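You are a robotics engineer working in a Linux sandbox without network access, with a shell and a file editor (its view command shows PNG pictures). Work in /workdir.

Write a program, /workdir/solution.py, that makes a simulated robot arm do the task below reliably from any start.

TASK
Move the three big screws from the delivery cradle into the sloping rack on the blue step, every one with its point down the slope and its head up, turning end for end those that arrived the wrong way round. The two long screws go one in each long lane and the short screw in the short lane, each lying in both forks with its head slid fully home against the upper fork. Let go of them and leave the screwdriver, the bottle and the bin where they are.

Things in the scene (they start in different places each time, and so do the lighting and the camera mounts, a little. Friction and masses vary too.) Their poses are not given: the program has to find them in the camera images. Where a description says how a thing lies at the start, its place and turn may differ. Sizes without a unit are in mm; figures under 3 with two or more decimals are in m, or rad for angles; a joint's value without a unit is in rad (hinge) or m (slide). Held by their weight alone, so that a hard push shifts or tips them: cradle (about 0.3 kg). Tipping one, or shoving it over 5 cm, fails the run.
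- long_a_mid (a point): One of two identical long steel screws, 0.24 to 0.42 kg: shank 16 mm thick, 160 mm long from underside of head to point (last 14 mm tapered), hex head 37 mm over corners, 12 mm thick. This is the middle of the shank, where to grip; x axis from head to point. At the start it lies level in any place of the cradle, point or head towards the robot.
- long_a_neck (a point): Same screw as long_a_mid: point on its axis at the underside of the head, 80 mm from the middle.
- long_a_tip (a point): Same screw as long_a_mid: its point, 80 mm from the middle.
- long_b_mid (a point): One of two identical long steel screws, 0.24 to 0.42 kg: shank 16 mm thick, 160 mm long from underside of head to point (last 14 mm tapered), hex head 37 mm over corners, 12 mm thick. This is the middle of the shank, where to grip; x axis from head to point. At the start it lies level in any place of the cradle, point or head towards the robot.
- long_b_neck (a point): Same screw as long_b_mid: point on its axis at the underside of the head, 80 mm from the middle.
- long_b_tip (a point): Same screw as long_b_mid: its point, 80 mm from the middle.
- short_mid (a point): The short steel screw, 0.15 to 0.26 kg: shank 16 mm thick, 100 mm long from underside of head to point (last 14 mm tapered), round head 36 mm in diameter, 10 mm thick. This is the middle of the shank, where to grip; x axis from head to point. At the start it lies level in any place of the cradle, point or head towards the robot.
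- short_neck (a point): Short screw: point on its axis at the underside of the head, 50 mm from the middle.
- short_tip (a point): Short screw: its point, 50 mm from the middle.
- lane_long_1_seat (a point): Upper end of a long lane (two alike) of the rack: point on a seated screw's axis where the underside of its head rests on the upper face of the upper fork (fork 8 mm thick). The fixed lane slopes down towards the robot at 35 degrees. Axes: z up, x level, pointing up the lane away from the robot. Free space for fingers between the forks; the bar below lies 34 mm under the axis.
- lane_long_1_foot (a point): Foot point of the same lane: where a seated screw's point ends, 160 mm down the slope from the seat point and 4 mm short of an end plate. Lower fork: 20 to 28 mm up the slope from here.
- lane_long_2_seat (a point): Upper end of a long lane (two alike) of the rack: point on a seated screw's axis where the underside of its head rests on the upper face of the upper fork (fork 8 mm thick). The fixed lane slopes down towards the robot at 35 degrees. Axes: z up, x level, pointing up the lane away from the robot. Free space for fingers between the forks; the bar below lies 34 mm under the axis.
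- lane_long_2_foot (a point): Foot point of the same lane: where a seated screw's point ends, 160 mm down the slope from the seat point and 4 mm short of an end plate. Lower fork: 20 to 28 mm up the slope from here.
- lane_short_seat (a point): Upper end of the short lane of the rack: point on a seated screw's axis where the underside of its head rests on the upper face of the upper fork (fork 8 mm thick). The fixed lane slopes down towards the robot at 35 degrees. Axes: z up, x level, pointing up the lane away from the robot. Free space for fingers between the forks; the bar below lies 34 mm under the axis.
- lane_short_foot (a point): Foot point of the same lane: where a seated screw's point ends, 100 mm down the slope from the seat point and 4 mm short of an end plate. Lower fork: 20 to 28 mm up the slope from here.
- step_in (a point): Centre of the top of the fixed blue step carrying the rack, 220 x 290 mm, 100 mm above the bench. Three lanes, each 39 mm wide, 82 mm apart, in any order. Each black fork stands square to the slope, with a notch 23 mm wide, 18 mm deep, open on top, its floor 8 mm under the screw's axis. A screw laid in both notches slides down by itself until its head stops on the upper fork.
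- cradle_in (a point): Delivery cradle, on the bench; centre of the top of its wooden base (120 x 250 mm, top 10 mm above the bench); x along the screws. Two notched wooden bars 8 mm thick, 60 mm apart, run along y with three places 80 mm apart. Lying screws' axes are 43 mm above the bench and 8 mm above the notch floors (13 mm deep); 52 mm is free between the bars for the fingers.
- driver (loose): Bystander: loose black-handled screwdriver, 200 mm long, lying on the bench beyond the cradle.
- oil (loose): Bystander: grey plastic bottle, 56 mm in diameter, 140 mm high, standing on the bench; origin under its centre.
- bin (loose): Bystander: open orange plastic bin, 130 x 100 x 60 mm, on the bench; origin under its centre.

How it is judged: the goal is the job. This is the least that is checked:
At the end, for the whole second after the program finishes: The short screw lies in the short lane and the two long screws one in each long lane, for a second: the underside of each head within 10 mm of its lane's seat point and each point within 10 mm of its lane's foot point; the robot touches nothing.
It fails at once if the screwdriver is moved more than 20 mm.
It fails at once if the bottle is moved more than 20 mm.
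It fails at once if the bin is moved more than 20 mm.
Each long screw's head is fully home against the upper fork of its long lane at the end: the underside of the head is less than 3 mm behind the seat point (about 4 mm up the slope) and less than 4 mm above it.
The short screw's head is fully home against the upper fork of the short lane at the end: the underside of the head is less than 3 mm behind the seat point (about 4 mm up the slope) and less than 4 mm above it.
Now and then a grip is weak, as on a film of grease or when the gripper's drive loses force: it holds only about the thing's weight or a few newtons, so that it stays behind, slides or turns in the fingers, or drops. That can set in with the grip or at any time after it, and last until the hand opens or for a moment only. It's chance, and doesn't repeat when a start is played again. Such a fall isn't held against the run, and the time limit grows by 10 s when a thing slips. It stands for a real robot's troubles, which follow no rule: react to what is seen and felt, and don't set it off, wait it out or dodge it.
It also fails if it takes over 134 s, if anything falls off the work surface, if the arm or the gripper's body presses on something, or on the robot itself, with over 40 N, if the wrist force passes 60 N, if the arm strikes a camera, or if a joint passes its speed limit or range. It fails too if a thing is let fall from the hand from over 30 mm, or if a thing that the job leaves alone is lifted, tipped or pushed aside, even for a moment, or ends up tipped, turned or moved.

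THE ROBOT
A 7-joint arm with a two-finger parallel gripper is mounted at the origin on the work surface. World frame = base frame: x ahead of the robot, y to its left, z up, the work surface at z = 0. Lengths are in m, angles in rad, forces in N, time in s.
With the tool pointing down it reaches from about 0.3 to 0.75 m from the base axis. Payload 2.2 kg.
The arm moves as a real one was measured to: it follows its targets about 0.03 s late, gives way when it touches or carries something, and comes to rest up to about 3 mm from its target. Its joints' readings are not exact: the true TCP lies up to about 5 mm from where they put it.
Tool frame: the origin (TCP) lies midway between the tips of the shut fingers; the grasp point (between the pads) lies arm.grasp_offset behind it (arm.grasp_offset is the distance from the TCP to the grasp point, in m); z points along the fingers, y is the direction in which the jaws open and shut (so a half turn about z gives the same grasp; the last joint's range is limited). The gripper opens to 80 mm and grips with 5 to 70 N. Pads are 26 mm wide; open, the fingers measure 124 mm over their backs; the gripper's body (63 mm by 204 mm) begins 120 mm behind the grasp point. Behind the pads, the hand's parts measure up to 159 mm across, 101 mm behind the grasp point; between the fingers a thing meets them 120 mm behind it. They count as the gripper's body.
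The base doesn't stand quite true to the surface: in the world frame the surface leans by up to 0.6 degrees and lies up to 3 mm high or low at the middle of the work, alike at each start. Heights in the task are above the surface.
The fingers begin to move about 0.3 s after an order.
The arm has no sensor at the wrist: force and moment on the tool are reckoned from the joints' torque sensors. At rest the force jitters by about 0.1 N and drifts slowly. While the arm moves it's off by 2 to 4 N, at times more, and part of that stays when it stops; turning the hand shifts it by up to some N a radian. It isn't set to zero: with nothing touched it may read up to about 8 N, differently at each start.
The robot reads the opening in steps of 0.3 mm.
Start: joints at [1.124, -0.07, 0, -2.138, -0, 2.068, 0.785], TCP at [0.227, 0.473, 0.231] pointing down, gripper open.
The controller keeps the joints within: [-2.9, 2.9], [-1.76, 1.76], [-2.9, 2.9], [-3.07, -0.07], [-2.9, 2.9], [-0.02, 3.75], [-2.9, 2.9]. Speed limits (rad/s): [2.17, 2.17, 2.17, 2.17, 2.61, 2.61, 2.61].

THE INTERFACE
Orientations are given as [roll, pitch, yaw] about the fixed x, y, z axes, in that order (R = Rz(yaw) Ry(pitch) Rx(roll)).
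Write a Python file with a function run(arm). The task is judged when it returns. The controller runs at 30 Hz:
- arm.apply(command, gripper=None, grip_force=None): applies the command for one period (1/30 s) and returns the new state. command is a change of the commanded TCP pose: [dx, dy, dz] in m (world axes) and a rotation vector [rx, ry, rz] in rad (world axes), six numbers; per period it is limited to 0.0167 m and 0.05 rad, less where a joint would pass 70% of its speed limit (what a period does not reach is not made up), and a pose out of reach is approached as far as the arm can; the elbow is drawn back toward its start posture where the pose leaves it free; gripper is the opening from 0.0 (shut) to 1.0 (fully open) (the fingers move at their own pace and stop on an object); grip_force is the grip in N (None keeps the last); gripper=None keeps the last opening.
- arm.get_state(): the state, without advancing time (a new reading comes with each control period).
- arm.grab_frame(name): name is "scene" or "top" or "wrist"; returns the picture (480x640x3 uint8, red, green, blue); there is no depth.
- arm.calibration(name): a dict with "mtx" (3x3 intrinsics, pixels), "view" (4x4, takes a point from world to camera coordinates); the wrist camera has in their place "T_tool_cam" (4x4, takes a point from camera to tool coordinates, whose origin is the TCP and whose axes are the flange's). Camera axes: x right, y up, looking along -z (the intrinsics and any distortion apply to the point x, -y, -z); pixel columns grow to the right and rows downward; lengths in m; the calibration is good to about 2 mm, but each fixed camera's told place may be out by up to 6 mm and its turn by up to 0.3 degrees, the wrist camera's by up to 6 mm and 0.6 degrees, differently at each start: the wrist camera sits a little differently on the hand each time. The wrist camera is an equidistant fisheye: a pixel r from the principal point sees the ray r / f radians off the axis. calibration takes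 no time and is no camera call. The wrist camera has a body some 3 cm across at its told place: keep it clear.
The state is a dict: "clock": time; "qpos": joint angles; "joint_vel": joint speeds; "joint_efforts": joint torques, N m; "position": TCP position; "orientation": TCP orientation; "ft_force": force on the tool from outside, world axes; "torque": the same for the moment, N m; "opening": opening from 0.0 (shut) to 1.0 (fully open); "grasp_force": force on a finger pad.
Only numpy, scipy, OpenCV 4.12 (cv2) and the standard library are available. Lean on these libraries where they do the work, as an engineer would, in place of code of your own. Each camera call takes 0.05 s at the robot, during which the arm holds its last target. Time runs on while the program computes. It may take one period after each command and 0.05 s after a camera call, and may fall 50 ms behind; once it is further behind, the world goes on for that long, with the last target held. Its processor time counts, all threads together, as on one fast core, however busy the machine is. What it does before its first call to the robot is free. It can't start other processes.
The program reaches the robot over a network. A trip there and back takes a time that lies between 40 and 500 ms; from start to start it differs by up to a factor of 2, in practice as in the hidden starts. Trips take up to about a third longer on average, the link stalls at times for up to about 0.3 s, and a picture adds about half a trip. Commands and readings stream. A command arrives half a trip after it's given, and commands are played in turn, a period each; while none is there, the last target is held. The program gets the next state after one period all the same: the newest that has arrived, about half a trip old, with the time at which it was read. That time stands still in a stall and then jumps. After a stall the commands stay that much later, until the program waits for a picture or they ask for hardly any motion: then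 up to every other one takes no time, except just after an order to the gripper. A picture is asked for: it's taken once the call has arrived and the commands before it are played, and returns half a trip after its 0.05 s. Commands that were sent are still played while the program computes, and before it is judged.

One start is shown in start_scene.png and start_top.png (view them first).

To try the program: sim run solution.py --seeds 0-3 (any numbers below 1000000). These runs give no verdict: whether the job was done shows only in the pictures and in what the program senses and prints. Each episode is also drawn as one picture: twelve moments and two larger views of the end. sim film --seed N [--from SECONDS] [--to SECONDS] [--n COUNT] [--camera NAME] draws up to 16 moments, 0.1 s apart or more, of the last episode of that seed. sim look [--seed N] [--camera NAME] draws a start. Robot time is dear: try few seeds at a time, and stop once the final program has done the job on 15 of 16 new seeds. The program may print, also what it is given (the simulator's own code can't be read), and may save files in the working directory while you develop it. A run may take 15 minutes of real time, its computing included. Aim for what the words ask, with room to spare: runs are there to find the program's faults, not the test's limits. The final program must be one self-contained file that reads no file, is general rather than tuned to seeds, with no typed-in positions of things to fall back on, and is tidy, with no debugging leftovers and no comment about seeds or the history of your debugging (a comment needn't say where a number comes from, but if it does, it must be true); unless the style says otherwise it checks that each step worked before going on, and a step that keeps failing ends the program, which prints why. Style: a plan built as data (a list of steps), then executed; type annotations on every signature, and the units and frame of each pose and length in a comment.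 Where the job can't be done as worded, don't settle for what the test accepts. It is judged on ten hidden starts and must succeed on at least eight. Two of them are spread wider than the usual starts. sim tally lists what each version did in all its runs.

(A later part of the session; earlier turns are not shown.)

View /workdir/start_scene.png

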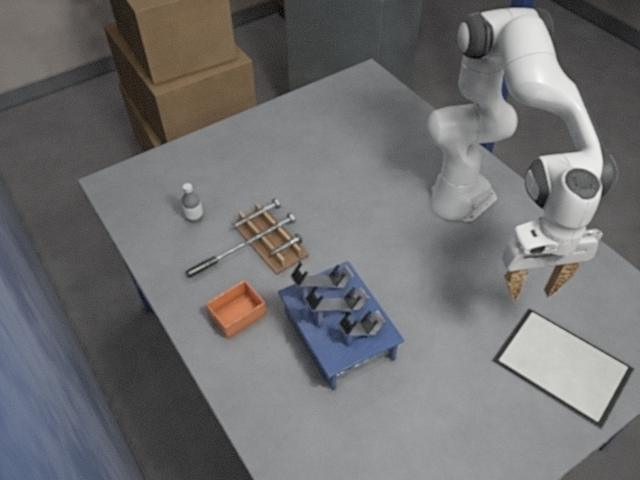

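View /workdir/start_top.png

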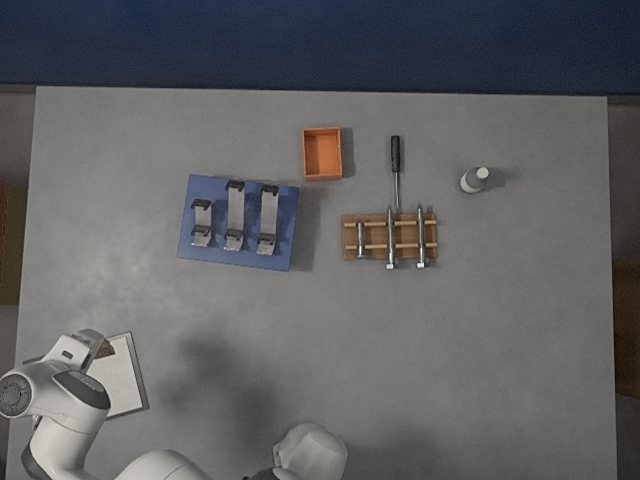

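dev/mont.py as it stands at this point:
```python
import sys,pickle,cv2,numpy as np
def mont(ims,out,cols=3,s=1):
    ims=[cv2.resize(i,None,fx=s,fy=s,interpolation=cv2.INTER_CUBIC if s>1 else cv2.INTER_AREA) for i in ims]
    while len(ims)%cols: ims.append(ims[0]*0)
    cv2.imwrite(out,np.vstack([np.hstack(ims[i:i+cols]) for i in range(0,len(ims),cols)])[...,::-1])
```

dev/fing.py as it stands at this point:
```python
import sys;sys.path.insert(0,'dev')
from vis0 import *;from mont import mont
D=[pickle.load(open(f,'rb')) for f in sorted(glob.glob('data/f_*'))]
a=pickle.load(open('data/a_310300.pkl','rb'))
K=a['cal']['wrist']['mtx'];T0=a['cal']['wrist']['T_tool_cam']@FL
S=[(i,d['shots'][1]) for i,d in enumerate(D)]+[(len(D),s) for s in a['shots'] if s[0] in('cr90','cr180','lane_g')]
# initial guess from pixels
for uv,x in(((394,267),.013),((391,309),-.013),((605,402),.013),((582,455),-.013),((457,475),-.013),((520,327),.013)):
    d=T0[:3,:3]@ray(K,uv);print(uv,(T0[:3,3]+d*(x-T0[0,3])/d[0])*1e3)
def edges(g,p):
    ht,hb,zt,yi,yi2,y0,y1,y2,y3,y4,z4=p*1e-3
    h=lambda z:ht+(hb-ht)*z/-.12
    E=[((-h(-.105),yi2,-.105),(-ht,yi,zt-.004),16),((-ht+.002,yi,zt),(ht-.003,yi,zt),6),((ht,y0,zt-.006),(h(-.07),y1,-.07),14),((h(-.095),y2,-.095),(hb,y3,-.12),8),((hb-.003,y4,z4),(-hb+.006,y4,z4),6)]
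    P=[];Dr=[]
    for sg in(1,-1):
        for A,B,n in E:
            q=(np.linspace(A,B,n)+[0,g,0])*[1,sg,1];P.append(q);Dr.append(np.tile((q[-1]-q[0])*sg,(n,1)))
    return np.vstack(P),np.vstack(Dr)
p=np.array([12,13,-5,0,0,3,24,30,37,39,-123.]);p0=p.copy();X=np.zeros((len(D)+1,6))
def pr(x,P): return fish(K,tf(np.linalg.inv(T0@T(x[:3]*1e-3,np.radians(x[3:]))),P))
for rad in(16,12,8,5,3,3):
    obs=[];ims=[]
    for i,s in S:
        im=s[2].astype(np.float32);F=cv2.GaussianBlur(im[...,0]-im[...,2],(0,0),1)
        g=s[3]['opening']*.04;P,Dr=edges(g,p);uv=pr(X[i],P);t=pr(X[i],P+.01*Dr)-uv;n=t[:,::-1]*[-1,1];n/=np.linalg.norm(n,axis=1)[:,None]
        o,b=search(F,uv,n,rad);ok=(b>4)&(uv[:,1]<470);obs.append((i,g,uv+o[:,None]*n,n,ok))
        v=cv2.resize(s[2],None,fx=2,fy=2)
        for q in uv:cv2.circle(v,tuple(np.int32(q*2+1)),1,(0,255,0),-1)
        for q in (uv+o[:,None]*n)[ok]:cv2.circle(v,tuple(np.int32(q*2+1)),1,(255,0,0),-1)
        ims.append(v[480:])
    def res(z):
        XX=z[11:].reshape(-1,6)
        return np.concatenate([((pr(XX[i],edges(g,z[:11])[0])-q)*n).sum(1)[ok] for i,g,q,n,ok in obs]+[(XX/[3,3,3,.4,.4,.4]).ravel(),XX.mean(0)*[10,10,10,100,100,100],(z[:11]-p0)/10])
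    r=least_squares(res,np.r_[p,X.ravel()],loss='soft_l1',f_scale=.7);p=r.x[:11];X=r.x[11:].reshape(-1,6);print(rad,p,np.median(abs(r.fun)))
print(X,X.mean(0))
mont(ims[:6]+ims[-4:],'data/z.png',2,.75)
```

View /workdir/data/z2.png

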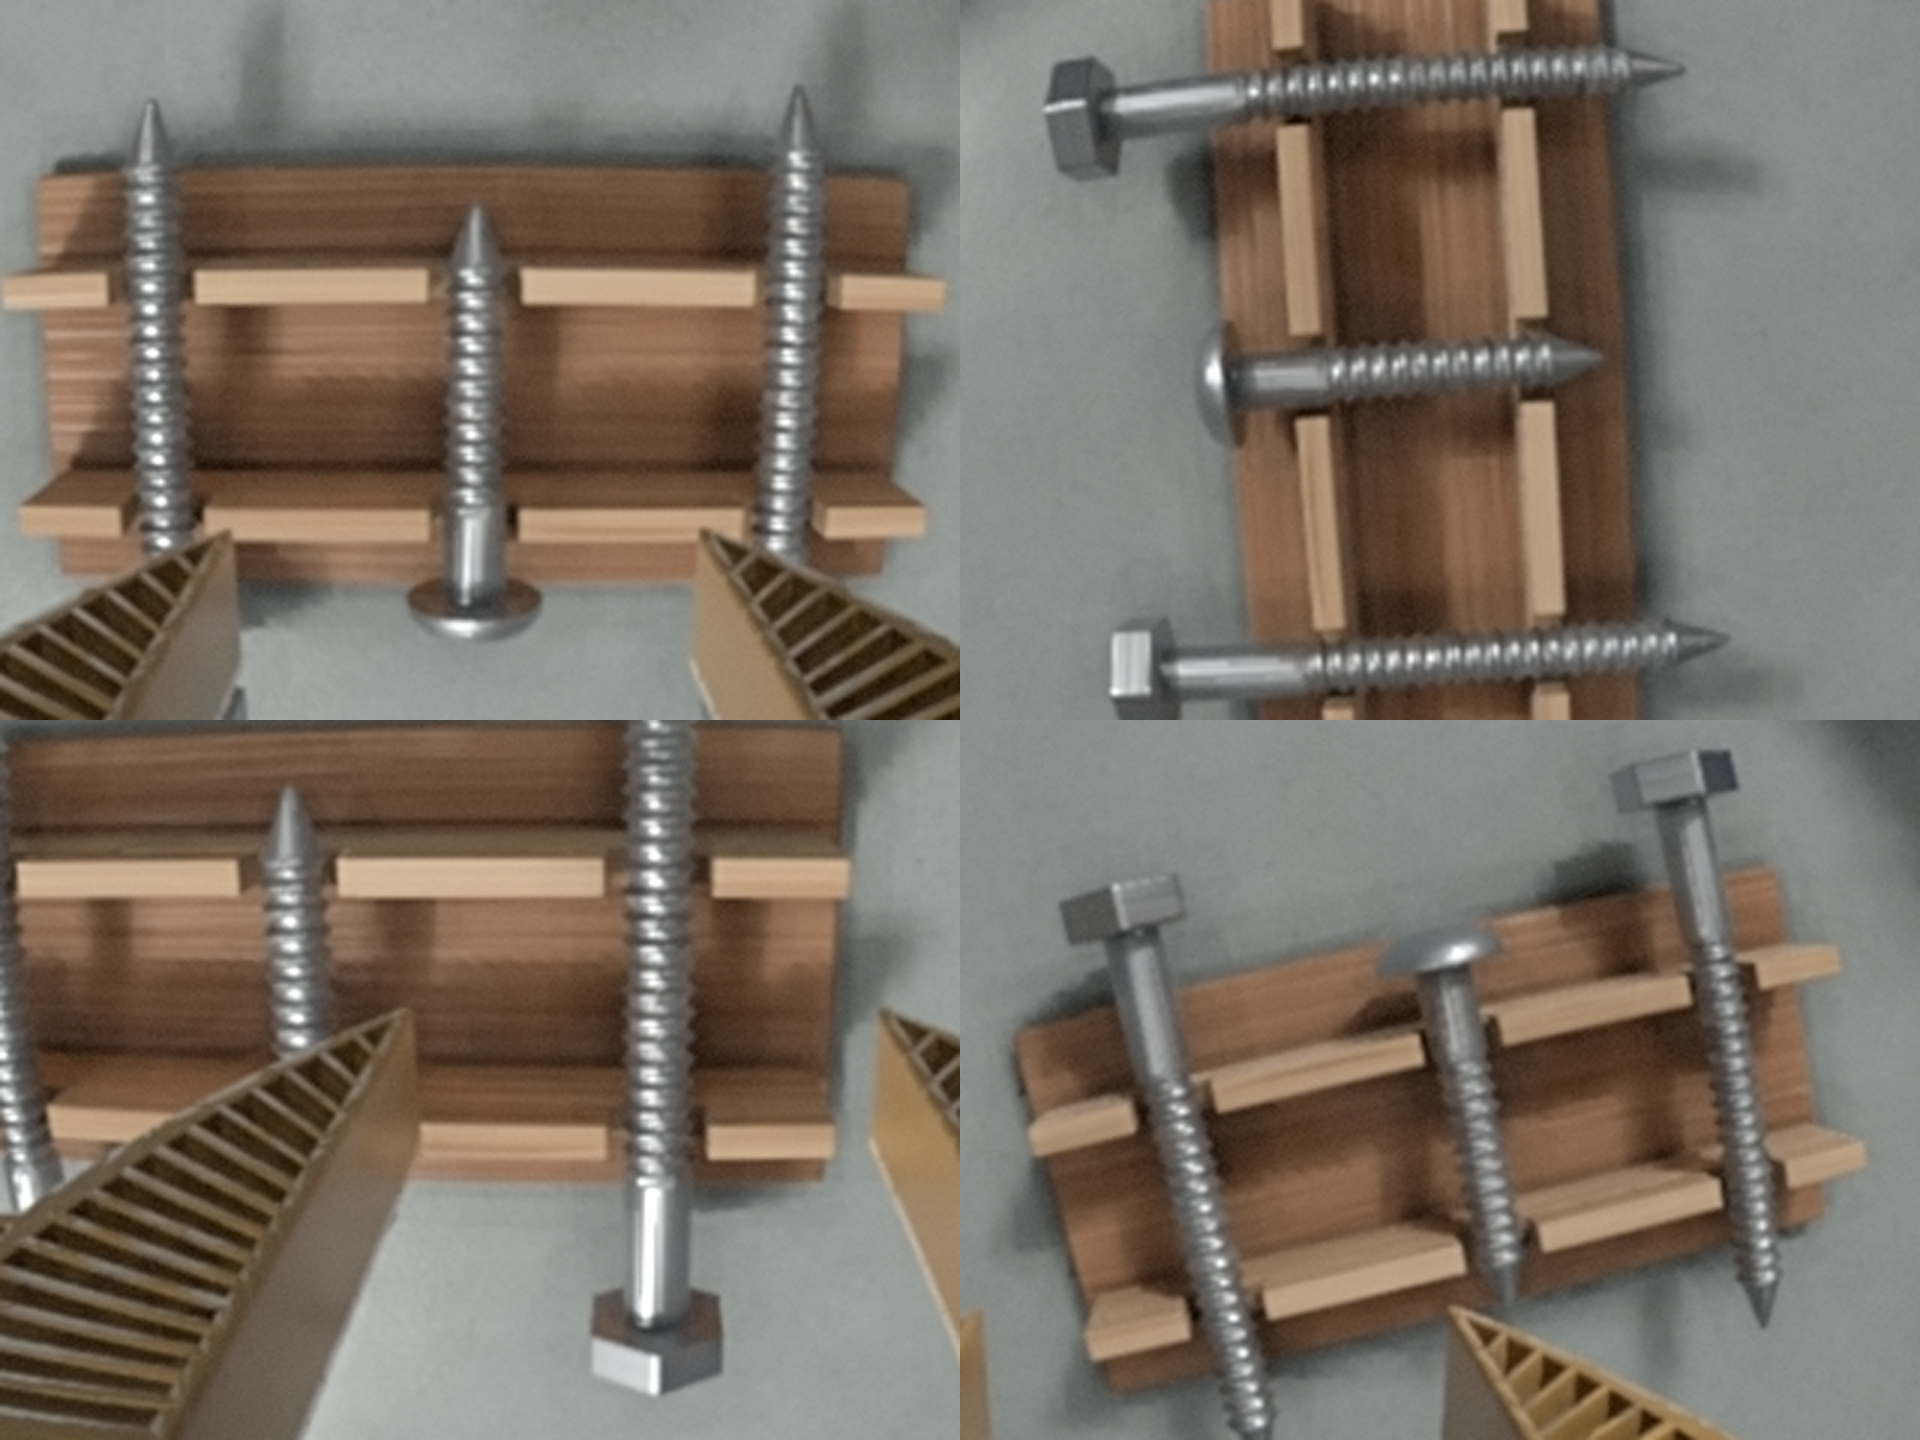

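```bash
cd /workdir; python3 - <<'E'
s=open('dev/fing.py').read()
s=s.replace("XX.mean(0)*[10,10,10,100,100,100],(z[:11]-p0)/10","(z[:11]-p0)/[.1,1,.01,.3,.3,10,10,10,10,10,10]").replace("[12,13,-5,0,0,3","[13.5,13.5,0,.7,.7,3").replace("(-hb+.006,y4,z4)","(-.001,y4,z4)").replace("-.12),8)","-.118),8)").replace("h(-.07),y1,-.07","h(-.065),y1,-.065").replace("zt-.006","zt-.015")
open('dev/fing.py','w').write(s)
E
python3 dev/fing.py | tail -13
```

```text
3 [  13.58   15.21    0.      1.91    2.92   10.52   30.01   36.63   38.58   37.93 -129.64] 0.33763809326490246
3 [  13.58   15.21    0.      1.91    2.92   10.52   30.01   36.63   38.58   37.94 -129.62] 0.34070341883482713
[[  3.51  -4.61 -11.27  -0.32   0.18   0.15]
 [ -0.66  -1.59  -4.94  -0.12   0.15   0.13]
 [ -2.13   3.33  -8.74  -0.2    0.11  -0.33]
 [  3.01  -3.28  -7.14  -0.12  -0.32  -0.17]
 [  4.46  -3.63  -7.44   0.02   0.01   0.34]
 [  2.58  -1.53  -6.18   0.04  -0.28   0.42]
 [ -0.24  -5.88  -9.5   -0.28  -0.3   -0.2 ]
 [ -2.08  -2.62  -3.67  -0.03   0.13   0.24]
 [ -0.02   0.84 -11.87  -0.15   0.04   0.34]
 [ -2.45  -3.21  -5.94  -0.66  -0.08  -0.11]
 [ -2.83  -4.99  -6.67  -0.13   0.37   0.23]] [ 0.29 -2.47 -7.58 -0.18 -0.    0.09]
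```

```bash
cd /workdir; python3 - <<'E'
s=open('dev/fing.py').read()
s=s.replace("[.1,1,.01,.3,.3,10","[1,1,.01,.02,.5,10").replace("[13.5,13.5,0,.7,.7,3","[12,13,0,.6,.6,3").replace("ok=(b>4)&(uv[:,1]<470)","ok=(b>4)&(uv[:,1]<470)&((g>.03)|(np.arange(len(b))%50>=22))").replace("(XX/[3","(XX[-1]-[-3.7,-4,1.6,.18,.5,0])*[0,3,3,5,0,0],(XX/[3")
open('dev/fing.py','w').write(s)
E
python3 dev/fing.py | tail -12
```

```text
3 [  12.99   12.62    0.      0.59    0.58   10.06   30.79   36.47   39.66   37.7  -123.78] 0.29296657750518784
[[ 2.81 -3.45 -4.84 -0.19  0.3   0.04]
 [-0.88 -0.29  1.4   0.09  0.18  0.1 ]
 [-2.36  4.68 -2.54  0.05  0.16 -0.38]
 [ 2.66 -2.09 -0.76  0.03 -0.29 -0.22]
 [ 4.06 -2.28 -1.15  0.23  0.05  0.32]
 [ 2.14 -0.03  0.03  0.32 -0.21  0.35]
 [-0.31 -4.57 -3.14 -0.11 -0.31 -0.2 ]
 [-2.1  -1.21  2.54  0.21  0.12  0.27]
 [-0.31  2.31 -5.58  0.13  0.09  0.31]
 [-2.58 -1.88  0.32 -0.46 -0.06 -0.14]
 [-2.85 -3.87 -0.26 -0.05  0.36  0.21]] [ 0.03 -1.15 -1.27  0.02  0.04  0.06]
```

```bash
cd /workdir; mkdir -p src; cat > src/a_head.py <<'E'
"""Move three screws from the delivery cradle into the sloping rack, heads up and fully home.

Units are m, rad, N and s; pixels are (column, row). A pose is a 4x4 matrix that takes points
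from the frame it belongs to into the world (robot base) frame, unless its comment names another.
Frames:
  tool    origin at the TCP, z along the fingers, y along the jaws' travel, camera on the +x side
  camera  x right, y down, z along the view
  step    origin at the centre of the step's top, z up, x level and up the lanes
  cradle  origin at the centre of the top of its base, z up, x along the screws
  screw   origin under the head, x towards the point
  lane    the frame of a seated screw: origin at the seat, x down the slope, z out of the notches
"""
from __future__ import annotations

import itertools
from dataclasses import dataclass, field, replace
from functools import cached_property
from typing import Any, Callable, Iterable, Sequence

import cv2
import numpy as np
from scipy.ndimage import convolve1d, map_coordinates
from scipy.optimize import differential_evolution, least_squares
from scipy.spatial.transform import Rotation

Array = np.ndarray
State = dict[str, Any]

# ---------------------------------------------------------------- the things (lengths in m)

LONG, SHORT = 0.160, 0.100                    # screws, from under the head to the point
SHANK_RADIUS = 0.008
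CONE = 0.017                                  # length of the point as it looks
PLAIN_SHARE = 0.28                            # part of the shank that has no thread
HEAD = {LONG: ((0.0, 0.0172), (-0.012, 0.0172)),                      # (x, radius), screw frame
        SHORT: ((0.0, 0.018), (-0.004, 0.0165), (-0.008, 0.011), (-0.010, 0.003))}

STEP_SIZE, STEP_HEIGHT = (0.220, 0.290), 0.100
SLOPE = np.radians(35)
LANE_Y = (-0.082, 0.0, 0.082)                 # step frame
FOOT_X, FOOT_Z = -0.065, 0.047                # the lanes' foot points, step frame

CRADLE_SIZE, CRADLE_HEIGHT = (0.120, 0.250), 0.010
PLACE_Y, PLACE_Z = (-0.080, 0.0, 0.080), 0.033    # axes of lying screws, cradle frame

# ---------------------------------------------------------------- the robot

RATE = 30                                     # control periods per s
STROKE = 0.080                                # m, full opening
LINKS = ((0.0, 0.333, 0), (0.0, 0.0, -90), (0.0, 0.316, 90), (0.0825, 0.0, 90),
         (-0.0825, 0.384, -90), (0.0, 0.0, 90), (0.088, 0.0, 90))     # a, d (m), alpha (degrees)
WRIST_TO_TCP = 0.3123                         # m, along the last joint's axis
JOINT_MIN = np.array([-2.9, -1.76, -2.9, -3.07, -2.9, -0.02, -2.9])
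JOINT_MAX = np.array([2.9, 1.76, 2.9, -0.07, 2.9, 3.75, 2.9])
JOINT_SPEED = 0.5 * np.array([2.17, 2.17, 2.17, 2.17, 2.61, 2.61, 2.61])    # rad/s, as planned
# Straight stretches of a finger's outline in the wrist picture: start, end (mm, tool frame, y
# counted from the pad's face) and number of samples.
FINGER_EDGES = (((-12.7, 0.6, -105), (-13, 0.6, -4), 16), ((-11, 0.6, 0), (10, 0.6, 0), 6),
                ((13, 10.1, -15), (12.8, 30.8, -65), 14), ((12.7, 36.5, -95), (12.6, 39.7, -118), 8),
                ((9.6, 37.7, -123.8), (-1, 37.7, -123.8), 6))
FINGER_BACK = ((0.0, 0.004), (-0.015, 0.011), (-0.040, 0.022), (-0.075, 0.036), (-0.125, 0.041))  # z, thickness
FINGER_HALF_WIDTH = 0.013


class StepFailed(Exception):
    """A step's check did not pass; the message says what was seen or felt."""


# ---------------------------------------------------------------- geometry

def shift(x: float = 0.0, y: float = 0.0, z: float = 0.0) -> Array:
    """Pose of a translation (m)."""
    pose = np.eye(4)
    pose[:3, 3] = x, y, z
    return pose


def turn(axes: str, angles: float | Sequence[float]) -> Array:
    """Pose of a rotation (rad) about fixed axes."""
    pose = np.eye(4)
    pose[:3, :3] = Rotation.from_euler(axes, angles).as_matrix()
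    return pose


def nudge(offsets: Array) -> Array:
    """Poses (..., 4, 4) for offsets (..., 6): a translation (m) and a rotation vector (rad)."""
    poses = np.zeros(offsets.shape[:-1] + (4, 4))
    poses[..., :3, :3] = Rotation.from_rotvec(offsets[..., 3:]).as_matrix()
    poses[..., :3, 3] = offsets[..., :3]
    poses[..., 3, 3] = 1.0
    return poses


def difference(goal: Array, start: Array) -> Array:
    """Translation (m) and rotation vector (rad) from one pose to another, in their common frame."""
    return np.r_[goal[:3, 3] - start[:3, 3], Rotation.from_matrix(goal[:3, :3] @ start[:3, :3].T).as_rotvec()]


def transform(pose: Array, points: Array) -> Array:
    """Apply a pose, or a stack of poses, to points (..., 3)."""
    return points @ np.swapaxes(pose[..., :3, :3], -1, -2) + (pose[:3, 3] if pose.ndim == 2 else pose[:, None, :3, 3])


def unit(vectors: Array) -> Array:
    return vectors / (np.linalg.norm(vectors, axis=-1, keepdims=True) + 1e-12)


inverse = np.linalg.inv
DOWN = turn("x", np.pi)                       # tool pointing along -z, x kept


@dataclass(frozen=True)
class Box:
    """A block of a model, with how it looks beside the grey bench."""
    low: tuple[float, float, float]           # m, opposite corners in its own frame
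    high: tuple[float, float, float]
    warmth: int = 0                           # -1 blue, 0 grey, 1 brown
    lightness: int = 0                        # -1 dark, 0 middling, 1 pale
    pose: Array = field(default_factory=lambda: np.eye(4))     # its frame in the model's frame

    def edges(self, spacing: float) -> tuple[Array, Array]:
        """Points along the twelve edges (m) and the edges' directions, model frame."""
        size = np.subtract(self.high, self.low)
        shares, axes = [], []
        for axis, corner in itertools.product(range(3), itertools.product((0.0, 1.0), repeat=2)):
            count = int(size[axis] / spacing)
            shares += [corner[:axis] + ((i + 0.5) / count,) + corner[axis:] for i in range(count)]
            axes += [axis] * count
        return transform(self.pose, self.low + np.array(shares) * size), self.pose[:3, :3].T[axes]

    def hit(self, origin: Array, rays: Array) -> Array:
        """Distance (m) along each ray to the block, inf for a miss; model frame."""
        start, along = transform(inverse(self.pose), origin), rays @ self.pose[:3, :3] + 1e-12
        first, second = (self.low - start) / along, (self.high - start) / along
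        enter, leave = np.minimum(first, second).max(-1), np.maximum(first, second).min(-1)
        return np.where(enter < leave, enter, np.inf)

    def distance(self, points: Array) -> Array:
        """Signed distance (m) from points in the model frame to the block."""
        local = transform(inverse(self.pose), points)
        beyond = np.maximum(self.low - local, local - self.high)
        return np.linalg.norm(np.maximum(beyond, 0), axis=-1) + np.minimum(beyond.max(-1), 0)


def placed(boxes: Iterable[Box], pose: Array) -> list[Box]:
    """The blocks of a model, in the frame that its pose is given in."""
    return [replace(box, pose=pose @ box.pose) for box in boxes]


def lane_in_step(lane: int, length: float) -> Array:
    """Pose of a lane in the step frame."""
    return shift(FOOT_X, LANE_Y[lane], FOOT_Z) @ turn("y", -SLOPE) @ shift(length) @ turn("z", np.pi)


def rack_model(lengths: Sequence[float]) -> list[Box]:
    """The step's top and the lanes for screws of these lengths, step frame."""
    x, y = np.divide(STEP_SIZE, 2)
    boxes = [Box((-x, -y, -0.004), (x, y, 0.0), warmth=-1)]
    for lane, length in enumerate(lengths):
        parts = [Box((0.0, -0.0195, -0.035), (length + 0.007, 0.0195, -0.034)),
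                 Box((length + 0.004, -0.0195, -0.034), (length + 0.007, 0.0195, 0.013))]
        for fork in (0.0, length - 0.028):
            parts += [Box((fork, y0, z0), (fork + 0.008, y1, z1), lightness=-1) for y0, y1, z0, z1 in
                      ((-0.0195, 0.0195, -0.034, -0.008), (-0.0195, -0.0115, -0.008, 0.010), (0.0115, 0.0195, -0.008, 0.010))]
        boxes += placed(parts, lane_in_step(lane, length))
    return boxes


def cradle_model() -> list[Box]:
    """The cradle's base and notched bars, whose tops look pale, cradle frame."""
    x, y = np.divide(CRADLE_SIZE, 2)
    boxes = [Box((-x, -y, -CRADLE_HEIGHT), (x, y, 0.0), warmth=1)]
    ends = [-0.119] + [place + side for place in PLACE_Y for side in (-0.0115, 0.0115)] + [0.119]
    for bar in (-0.034, 0.026):
        boxes.append(Box((bar, ends[0], 0.0), (bar + 0.008, ends[-1], 0.025), warmth=1))
        for y0, y1 in zip(ends[::2], ends[1::2]):
            boxes += [Box((bar, y0, 0.025), (bar + 0.008, y1, 0.0379), warmth=1),
                      Box((bar, y0, 0.0379), (bar + 0.008, y1, 0.038), warmth=1, lightness=1)]
    return boxes


def screw_model(length: float) -> list[Box]:
    """Blocks round a screw's head and shank, screw frame."""
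    r = SHANK_RADIUS
    return [Box((-0.012, -0.018, -0.018), (0.0, 0.018, 0.018)), Box((0.0, -r, -r), (length, r, r))]


def finger_points(gap: float, side: int) -> Array:
    """Points on one finger's long edges (m, tool frame) with the pads `gap` apart."""
    z = np.r_[np.linspace(0, -0.045, 7), np.linspace(-0.055, -0.125, 7)]
    depth, thickness = np.transpose(FINGER_BACK)
    back = np.interp(-z, -depth, thickness)
    return np.vstack([np.c_[np.full_like(z, x), side * (gap / 2 + y), z]
                      for x in (-FINGER_HALF_WIDTH, 0.0, FINGER_HALF_WIDTH) for y in (0 * back, back)])


def hand_points(gap: float) -> Array:
    """Points on the fingers, the gripper's body and the camera (m, tool frame)."""
    body = itertools.product((-0.032, 0.0, 0.032), np.linspace(-0.102, 0.102, 11), (-0.138, -0.17, -0.21))
    camera = itertools.product((0.06, 0.092), (-0.02, 0.025), (-0.163, -0.2))
    return np.vstack([finger_points(gap, -1), finger_points(gap, 1), list(body), list(camera)])


E
cat > src/b_vision.py <<'E'
# ---------------------------------------------------------------- pictures

@dataclass
class View:
    """A picture and where it was taken from."""
    image: Array                              # rows x columns x RGB
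    matrix: Array                             # intrinsics, pixels
    camera: Array                             # pose of the camera
    tool: Array | None = None                 # pose of the tool; wrist (fisheye) pictures only
    gap: float = STROKE                       # m between the pads

    def project(self, points: Array) -> Array:
        """Pixels of world points (..., 3)."""
        local = transform(inverse(self.camera), points)
        if self.tool is None:
            scale = 1 / local[..., 2]
        else:
            radius = np.hypot(local[..., 0], local[..., 1]) + 1e-12
            scale = np.arctan2(radius, local[..., 2]) / radius
        return self.matrix[:2, 2] + self.matrix[0, 0] * scale[..., None] * local[..., :2]

    def rays(self, pixels: Array) -> Array:
        """Unit directions (world) in which pixels (..., 2) look."""
        plane = (pixels - self.matrix[:2, 2]) / self.matrix[0, 0]
        radius = np.linalg.norm(plane, axis=-1, keepdims=True)
        depth = np.ones_like(radius) if self.tool is None else np.cos(radius) / np.sinc(radius / np.pi)
        return unit(np.concatenate([plane, depth], -1)) @ self.camera[:3, :3].T

    def normals(self, points: Array, directions: Array) -> Array:
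        """Unit normals in the picture of lines through world points."""
        return unit((self.project(points + 0.001 * directions) - self.project(points))[..., ::-1] * (-1, 1))

    @cached_property
    def colours(self) -> Array:
        return cv2.GaussianBlur(self.image.astype(np.float32), (0, 0), 0.8)

    @cached_property
    def warmth(self) -> Array:
        return self.colours[..., 0] - self.colours[..., 2]

    @cached_property
    def lightness(self) -> Array:
        return self.colours.mean(2) / 2

    @cached_property
    def clear(self) -> Array:
        """1 where the picture shows the scene, 0 on the fingers and along the border."""
        mask = np.pad(np.ones(np.subtract(self.image.shape[:2], 6), np.uint8), 3)
        if self.tool is not None:
            for side in (-1, 1):
                pixels = self.project(transform(self.tool, finger_points(self.gap - 0.002, side)))
                hull = cv2.convexHull(np.int32(np.vstack([pixels, pixels[pixels[:, 1] > 380] + (0, 200)]).round()))
                cv2.fillConvexPoly(mask, hull, 0)
                cv2.polylines(mask, [hull], True, 0, 3)
        return mask

    @cached_property
    def orientation(self) -> Array:
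        """Direction of the gradient as a doubled angle, of size 0 to 1: fine (edges), coarse (stripes)."""
        gx, gy = (cv2.Sobel(self.colours, cv2.CV_32F, dx, 1 - dx, scale=0.125) for dx in (1, 0))
        tensor = np.dstack([(gx * gx - gy * gy).mean(2), 2 * (gx * gy).mean(2), (gx * gx + gy * gy).mean(2)])
        tensor *= self.clear[..., None]
        maps = []
        for blur, noise in ((0.7, 3.5), (2.5, 5.0)):
            smooth = cv2.GaussianBlur(tensor, (0, 0), blur)
            maps.append((smooth[..., 0] + 1j * smooth[..., 1]) / (smooth[..., 2] + noise ** 2) * self.clear)
        return np.array(maps)


def sample(image: Array, pixels: Array, order: int = 1) -> Array:
    return map_coordinates(image, [pixels[..., 1], pixels[..., 0]], order=order, mode="nearest")


def find_edges(image: Array, pixels: Array, normals: Array, reach: float) -> tuple[Array, Array]:
    """The steepest rise within `reach` pixels along each normal: its pixel and its height."""
    offsets = np.arange(-reach - 1.5, reach + 1.6, 0.5)
    profile = sample(image, pixels[:, None] + offsets[:, None] * normals[:, None])
    rise = profile[:, 4:] - profile[:, :-4]
    best = rise[:, 1:-1].argmax(1) + 1
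    before, peak, after = (rise[np.arange(len(best)), best + i] for i in (-1, 0, 1))
    offset = offsets[best + 2] + 0.25 * np.clip((before - after) / (before - 2 * peak + after - 1e-9), -1, 1)
    return pixels + offset[:, None] * normals, peak


def fit_edges(view: View, pose: Array, spread: Array, reaches: Sequence[float],
              outline: Callable[[Array], list[tuple[Array, Array, Array]]]) -> tuple[Array, float]:
    """Move a model until its outline lies on the picture's edges; gives its pose and the share matched.

    `outline(pose)` lists groups of (model points, normals in the picture, image that rises along them).
    `spread` is how far the given pose is trusted: m and rad along the model's axes.
    """
    offset, share = np.zeros(6), 0.0
    for reach in reaches:
        current = pose @ nudge(offset * spread)
        groups = [(points, normals, *find_edges(image, view.project(transform(current, points)), normals, reach))
                  for points, normals, image in outline(current) if len(points)]
        if not groups:
            return pose, 0.0
        points, normals, found, height = (np.concatenate(part) for part in zip(*groups))
        strong, scale = height > 4, max(0.7, reach / 4)

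        def misses(x: Array) -> Array:
            return ((view.project(transform(pose @ nudge(x * spread), points)) - found) * normals).sum(1)[strong]

        def residuals(x: Array) -> Array:
            miss = misses(x) / scale
            return np.r_[np.sign(miss) * np.sqrt(np.log1p(miss ** 2)), x]

        offset = least_squares(residuals, offset, method="lm", max_nfev=70).x
        share = np.sum(np.abs(misses(offset)) < 1.0) / len(points)
    return pose @ nudge(offset * spread), share


def fit_fingers(view: View) -> tuple[Array, float]:
    """Pose of the camera in the tool frame, from where it sees the open fingers, and the share matched."""
    lines = [(np.linspace(start, end, count) / 1000 + (0, view.gap / 2, 0)) * (1, side, 1)
             for side in (-1, 1) for start, end, count in FINGER_EDGES]
    to_camera = inverse(view.camera) @ view.tool
    points = transform(to_camera, np.vstack(lines))
    directions = np.vstack([np.sign(line[0, 1]) * np.gradient(line, axis=0) for line in lines]) @ to_camera[:3, :3].T

    def outline(pose: Array) -> list[tuple[Array, Array, Array]]:
        return [(points, view.normals(transform(pose, points), directions @ pose[:3, :3].T), view.warmth)]

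    pose, share = fit_edges(view, view.camera, np.r_[[0.004] * 3, [0.007] * 3], (20, 12, 6, 3, 3), outline)
    return inverse(pose @ to_camera) @ view.camera, share


def fit_model(view: View, boxes: Sequence[Box], pose: Array, spread: Array, reaches: Sequence[float],
              hidden_by: Sequence[Box] = ()) -> tuple[Array, float]:
    """Pose of a model of blocks, and the share of its outline matched. `hidden_by` is in the world frame."""
    points, directions = (np.vstack(part) for part in zip(*(box.edges(0.0075) for box in boxes)))
    solids = [*boxes, *placed(hidden_by, inverse(pose))]
    looks = np.array([(box.warmth, box.lightness) for box in boxes] + [(np.nan, np.nan)] * len(hidden_by) + [(0, 0)])
    world, eye = transform(pose, points), transform(inverse(pose), view.camera[:3, 3])
    pixels, normals = view.project(world), view.normals(world, directions @ pose[:3, :3].T)
    rays = view.rays(pixels + np.array([-3, -0.3, 0, 0.3, 3])[:, None, None] * normals) @ pose[:3, :3]
    depths = np.array([box.hit(eye, rays) for box in solids] + [np.full(rays.shape[:2], 9.0)])
    seen = looks[depths.argmin(0)]
    usable = ((depths[:, 2].min(0) > np.linalg.norm(points - eye, axis=1) - 0.001)
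              & (seen[0] == seen[1]).all(1) & (seen[3] == seen[4]).all(1)
              & (sample(cv2.erode(view.clear, np.ones((7, 7))), pixels, 0) > 0))
    warmer, lighter = np.sign(seen[3] - seen[1]).T
    groups = [(points[keep], normals[keep] * sign[keep, None], image) for keep, sign, image in
              ((usable & (warmer != 0), warmer, view.warmth),
               (usable & (warmer == 0) & (lighter != 0), lighter, view.lightness))]
    return fit_edges(view, pose, spread, reaches, lambda _: groups)


def find_rectangle(view: View, size: Sequence[float], height: float, warmth: int) -> tuple[Array, float]:
    """Rough pose of a blue (-1) or brown (1) rectangle at a height within reach, and how well it is filled."""
    cell = 0.004
    x, y = np.meshgrid(np.arange(0.15, 0.92, cell), np.arange(-0.65, 0.65, cell), indexing="ij")
    tint = warmth * view.warmth / (view.colours[..., 0] + view.colours[..., 2] + 10)
    evidence = sample(np.clip((tint - 0.05) / 0.1, 0, 1), view.project(np.dstack([x, y, np.full_like(x, height)])))
    u, v = np.mgrid[-52:53, -52:53] * cell
    results = []
    for yaw in np.radians(np.arange(-88, 90, 2)):
        outside = np.maximum(np.abs(u * np.cos(yaw) + v * np.sin(yaw)) - size[0] / 2,
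                             np.abs(v * np.cos(yaw) - u * np.sin(yaw)) - size[1] / 2)
        kernel = np.interp(outside, (-0.002, 0.002, 0.016, 0.020), (1, -1, -1, 0)) * cell ** 2 / np.prod(size)
        score = cv2.filter2D(evidence, -1, np.float32(kernel), borderType=cv2.BORDER_CONSTANT)
        best = score.argmax()
        results.append((score.flat[best], x.flat[best], y.flat[best], yaw))
    fill, *centre, yaw = max(results)
    return shift(*centre, height) @ turn("z", yaw), fill


def screw_marks(length: float, eye: Array) -> tuple[Array, Array, Array, Array]:
    """Where a screw shows lines to an eye in its frame: points (m), directions, map (0 edge, 1 stripe), weights."""
    along = np.array([1.0, 0.0, 0.0])
    across = unit(np.cross(along, eye))
    plain, cone = PLAIN_SHARE * length, length - CONE
    marks = []
    for side in (-1, 1):
        marks += [(x * along + side * across * (SHANK_RADIUS - 0.0003), along, 0, 1.0 if x < plain else 0.5)
                  for x in np.arange(0.006, cone, 0.005)]
        marks += [((length - s * CONE) * along + side * across * (0.001 + 0.007 * s), CONE * along - side * across * 0.007, 0, 1.2)
                  for s in np.linspace(0.1, 0.9, 6)]
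    marks += [(x * along + 0.005 * unit(eye - x * along), *((across, 1, 1.5) if x > plain else (along, 1, 1.0)))
              for x in np.arange(0.008, cone, 0.004) if abs(x - plain) > 0.001]
    angles = np.linspace(0, 2 * np.pi, 24, endpoint=False)
    rim = np.vstack([np.c_[np.full(24, x), r * np.cos(angles), r * np.sin(angles)] for x, r in HEAD[length]])
    rays = (rim - eye) / ((rim - eye) @ unit(-eye))[:, None]
    hull = rim[cv2.convexHull(np.float32(np.c_[rays @ across, rays @ np.cross(across, unit(eye))]), returnPoints=False)[:, 0]]
    for start, end in zip(hull, np.roll(hull, 1, axis=0)):
        count = int(np.ceil(np.linalg.norm(end - start) / 0.005))
        marks += [(point, end - start, 0, 1.2) for point in start + (np.arange(count)[:, None] + 0.5) / count * (end - start)
                  if point[0] < -0.001 or abs(point @ across) > SHANK_RADIUS + 0.002]
    points, directions, maps, weights = (np.array(part) for part in zip(*marks))
    return points, unit(directions), maps, weights


def screw_scorer(view: View, length: float, near: Array) -> Callable[[Array], Array]:
    """A function that rates screw poses (n, 4, 4), all close to `near`, from about 0 (nothing) to 1."""
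    points, directions, maps, weights = screw_marks(length, transform(inverse(near), view.camera[:3, 3]))
    visible = sample(view.clear, view.project(transform(near, points)), 0) @ weights
    weights = weights / max(visible, 0.6 * weights.sum())
    ends = np.vstack([points, points + 0.001 * directions])
    corner = np.array(view.image.shape[1::-1]) - 1

    def score(poses: Array) -> Array:
        pixels, further = np.split(view.project(transform(poses, ends)), 2, axis=1)
        tangent = (further - pixels) @ (1, 1j)
        column, row = np.clip(pixels.round().astype(int), 0, corner).transpose(2, 0, 1)
        return -(view.orientation[maps, row, column] * np.conj(tangent) / (tangent + 1e-12)).real @ weights

    return score


def fit_screw(views: Sequence[View], length: float, guess: Array, limits: Sequence[float],
              effort: int = 25) -> tuple[Array, float]:
    """Best pose of a screw and its score, within `limits` of a guess.

    The limits are shifts of the middle along x, y, z (m) and turns about y, z (rad) of the screw frame.
    """
    scorers = [screw_scorer(view, length, guess) for view in views]

    def poses(offsets: Array) -> Array:
        return guess @ shift(length / 2) @ nudge(np.insert(offsets.T, 3, 0.0, axis=-1)) @ shift(-length / 2)

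    def cost(offsets: Array) -> Array:
        candidates = poses(offsets)
        return -np.mean([score(candidates) for score in scorers], axis=0)

    best = differential_evolution(cost, [(-limit, limit) for limit in limits], popsize=14, maxiter=effort, tol=0,
                                  init="sobol", polish=False, vectorized=True, updating="deferred", rng=0)
    return poses(best.x), -best.fun


E
cat > dev/t1.py <<'E'
import sys,time,pickle,glob;sys.path.insert(0,'dev')
exec(open('src/a_head.py').read()+open('src/b_vision.py').read())
from mont import mont
np.set_printoptions(precision=2,suppress=True,linewidth=150)
FL=np.diag([1.,-1,-1,1])
def tool(st): return shift(*st['position'])@turn('xyz',st['orientation'])
def show(p): return np.r_[p[:3,3]*1e3,Rotation.from_matrix(p[:3,:3]).as_euler('xyz',degrees=True)]
def draw(v,L,p,im,col=(0,255,0)):
    P=screw_marks(L,transform(inverse(p),v.camera[:3,3]))[0]
    for q in v.project(transform(p,P)):cv2.circle(im,tuple(np.int32(q*2+1)),1,col,-1)
for f in sorted(glob.glob('data/f_*'))+['data/a_310300.pkl']:
    d=pickle.load(open(f,'rb'));c=d['cal'];S={s[0]:s for s in d['shots']}
    t=time.process_time();top=View(S['top'][2],c['top']['mtx'],inverse(c['top']['view'])@FL)
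    st,a=find_rectangle(top,STEP_SIZE,.1,-1);cr,b=find_rectangle(top,CRADLE_SIZE,.015,1)
    def W(s,m): return View(s[2],c['wrist']['mtx'],tool(s[3])@m,tool(s[3]),s[3]['opening']*.08)
    m0=c['wrist']['T_tool_cam']@FL;t1=time.process_time()
    m,sh=fit_fingers(W(S['start'],m0));print(show(st)[[0,1,5]],round(a,2),show(cr)[[0,1,5]],round(b,2),show(inverse(m0)@m),sh,round(t1-t,2),round(time.process_time()-t1,2))
wide=np.r_[.02,.02,.006,.01,.01,.06]
v=W(S['rack_v'],m);t=time.process_time()
st,sh=fit_model(v,rack_model(()),st,wide,(22,12,6));print(show(st),sh)
for k in range(3):
    p,sh=fit_model(v,rack_model([SHORT if i==k else LONG for i in range(3)]),st,wide,(5,2));print(k,show(p),sh,time.process_time()-t)
for s in d['shots']:
    if s[0][:4] in('rack','lane'):
        p,sh=fit_model(W(s,m),rack_model([SHORT,LONG,LONG]),st,wide,(6,3,2));print(s[0],show(p),sh)
ims=[]
for n in('cr_hi','cr','cr_lo','cr90','cr180'):
    v=W(S[n],m);t=time.process_time()
    p,sh=fit_model(v,cradle_model()[:1],cr,wide,(22,12,6));p,sh=fit_model(v,cradle_model(),p,wide,(5,3,2));print(n,show(p),sh,time.process_time()-t)
    im=cv2.resize(v.image*(.7+.3*v.clear[...,None]),None,fx=2,fy=2).astype(np.uint8)
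    for q in v.project(transform(p,np.vstack([b.edges(.0075)[0] for b in cradle_model() if b.lightness or b.low[2]<0]))):cv2.circle(im,tuple(np.int32(q*2+1)),1,(0,0,255),-1)
    for y in PLACE_Y:
        R=[(*fit_screw([v],L,p@shift(0,y,PLACE_Z)@turn('z',a)@shift(-L/2),(.015,.004,0,0,.07),12),L) for L in(LONG,SHORT) for a in(0,np.pi)]
        b=max(R,key=lambda r:r[1]);print('  ',np.array([r[1] for r in R]),show(inverse(p)@b[0]@shift(b[2]/2)),time.process_time()-t);draw(v,b[2],b[0],im)
    ims.append(im[:800,100:1060])
mont(ims[:4],'data/z.png',2)
E
export OMP_NUM_THREADS=1; python3 dev/t1.py
```

View /workdir/data/z.png

```text
[586. 274.  12.] 0.65 [566. -98.  28.] 0.81 [ 2.77 -3.5  -4.88 -0.21  0.3   0.03] 0.9 0.46 0.02
[470. 134.  20.] 0.67 [ 554. -234.  -22.] 0.84 [-0.86 -0.28  1.37  0.09  0.18  0.11] 0.96 0.44 0.02
[522. 282.  -6.] 0.67 [ 534. -266.   -2.] 0.82 [-2.3   4.7  -2.57  0.06  0.14 -0.36] 0.96 0.44 0.02
[590. 162.  14.] 0.65 [ 546. -170.   -2.] 0.8 [ 2.78 -2.11 -0.82  0.03 -0.31 -0.18] 0.89 0.44 0.02
[558. 214.  -6.] 0.64 [ 574. -138.   12.] 0.8 [ 4.05 -2.32 -1.19  0.22  0.05  0.3 ] 0.93 0.45 0.02
[618. 174.  -6.] 0.67 [ 510. -226.  -42.] 0.83 [ 2.19 -0.06  0.02  0.31 -0.22  0.37] 0.96 0.45 0.02
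[642. 122. -12.] 0.65 [ 570. -166.  -12.] 0.79 [-0.31 -4.6  -3.16 -0.11 -0.29 -0.19] 0.95 0.45 0.02
[594. 150.   0.] 0.6 [ 486. -214.   -6.] 0.83 [-2.11 -1.22  2.48  0.2   0.12  0.25] 0.88 0.45 0.02
[562. 198.  22.] 0.64 [ 570. -166.   -6.] 0.83 [-0.36  2.26 -5.61  0.12  0.1   0.28] 0.94 0.47 0.02
[610. 246.  24.] 0.65 [ 430. -310.  -16.] 0.78 [-2.57 -1.84  0.3  -0.43 -0.06 -0.13] 0.95 0.49 0.02
[486. 238.  -4.] 0.65 [ 522. -162.  -30.] 0.82 [-3.82 -3.38 -0.43  0.17  0.61  0.06] 0.9 0.5 0.03
[480.67 233.82  96.44  -0.13  -0.23  -3.61] 0.9568965517241379
0 [480.81 233.71  95.64  -0.23  -0.05  -3.55] 0.9190600522193212 0.04676265600000029
1 [480.81 233.76  95.65  -0.12  -0.04  -3.54] 0.7994722955145118 0.07301918600000068
2 [480.8  233.74  95.64  -0.19  -0.07  -3.54] 0.7842105263157895 0.09810116600000018
rack_v [480.81 233.71  95.62  -0.23  -0.05  -3.55] 0.9190600522193212
rack_v90 [480.95 234.7   95.66  -0.03  -0.08  -3.53] 0.9424083769633508
rack_side [482.27 234.12  95.69  -0.26  -0.29  -3.37] 0.8674698795180723
rack_t [479.72 234.12  95.06  -0.26   0.03  -3.37] 0.8304093567251462
lane [479.09 233.63  95.37  -0.35   0.01  -3.48] 0.8914473684210527
lane [479.01 234.33  95.36  -0.17   0.08  -3.41] 0.8869257950530035
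lane [479.06 234.82  95.5   -0.06   0.04  -3.36] 0.9
lane_g [479.   234.99  95.82  -0.01   0.13  -3.35] 0.8857142857142857
lane_0 [479.13 234.93  95.73   0.02   0.15  -3.29] 0.903448275862069
cr_hi [ 515.2  -168.74    8.76   -0.27   -0.27  -30.97] 0.9304123711340206 0.04065110599999944
   [0.22 0.09 0.14 0.2 ] [  2.07 -80.94  33.     0.     0.     0.54] 0.3823627890000001
   [0.01 0.05 0.37 0.3 ] [-0.42 -0.62 33.    0.    0.    0.28] 0.45209261599999984
   [0.23 0.1  0.15 0.22] [-2.95 80.42 33.   -0.    0.    0.07] 0.5189631219999997
cr [ 514.42 -168.41    9.27   -0.17   -0.29  -31.05] 0.938953488372093 0.04471183800000045
   [0.2  0.16 0.33 0.2 ] [ 10.71 -80.44  33.     0.     0.     0.28] 0.1554251630000003
   [0.06 0.07 0.5  0.37] [-1.08 -0.21 33.    0.    0.    0.05] 0.22443780900000032
   [0.19 0.18 0.3  0.2 ] [12.49 83.89 33.    0.    0.   -2.  ] 0.29319929600000005
cr_lo [ 514.21 -167.7     8.91   -0.15   -0.08  -31.05] 0.8829113924050633 0.04206181699999956
   [0.46 0.16 0.19 0.24] [  0.31 -79.96  33.     0.     0.    -0.02] 0.15729484999999954
   [0.05 0.14 0.26 0.37] [   1.75    3.37   33.      0.      0.   -176.29] 0.22881214799999938
   [0.12 0.1  0.18 0.11] [ 5.77 83.54 33.    0.    0.    3.49] 0.2959721039999996
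cr90 [ 515.09 -167.66    8.66    0.     -0.4   -31.05] 0.8097826086956522 0.04179265600000015
   [0.41 0.15 0.17 0.22] [  0.74 -80.51  33.     0.     0.     0.01] 0.16367418399999956
   [0.06 0.08 0.47 0.28] [-0.72 -0.4  33.    0.    0.    0.1 ] 0.2329149699999995
   [0.4  0.13 0.07 0.19] [-3.19 80.78 33.    0.    0.    0.29] 0.3016140570000001
cr180 [ 514.56 -167.16    9.03   -0.09    0.13  -31.1 ] 0.7911547911547911 0.043303406999999794
   [0.37 0.13 0.35 0.22] [  1.25 -80.43  33.     0.     0.    -0.11] 0.17061799499999974
   [0.11 0.07 0.31 0.2 ] [-0.78  1.26 33.    0.    0.    3.97] 0.2393670719999994
   [0.32 0.07 0.02 0.21] [-3.63 80.74 33.    0.    0.    0.65] 0.306604707
```

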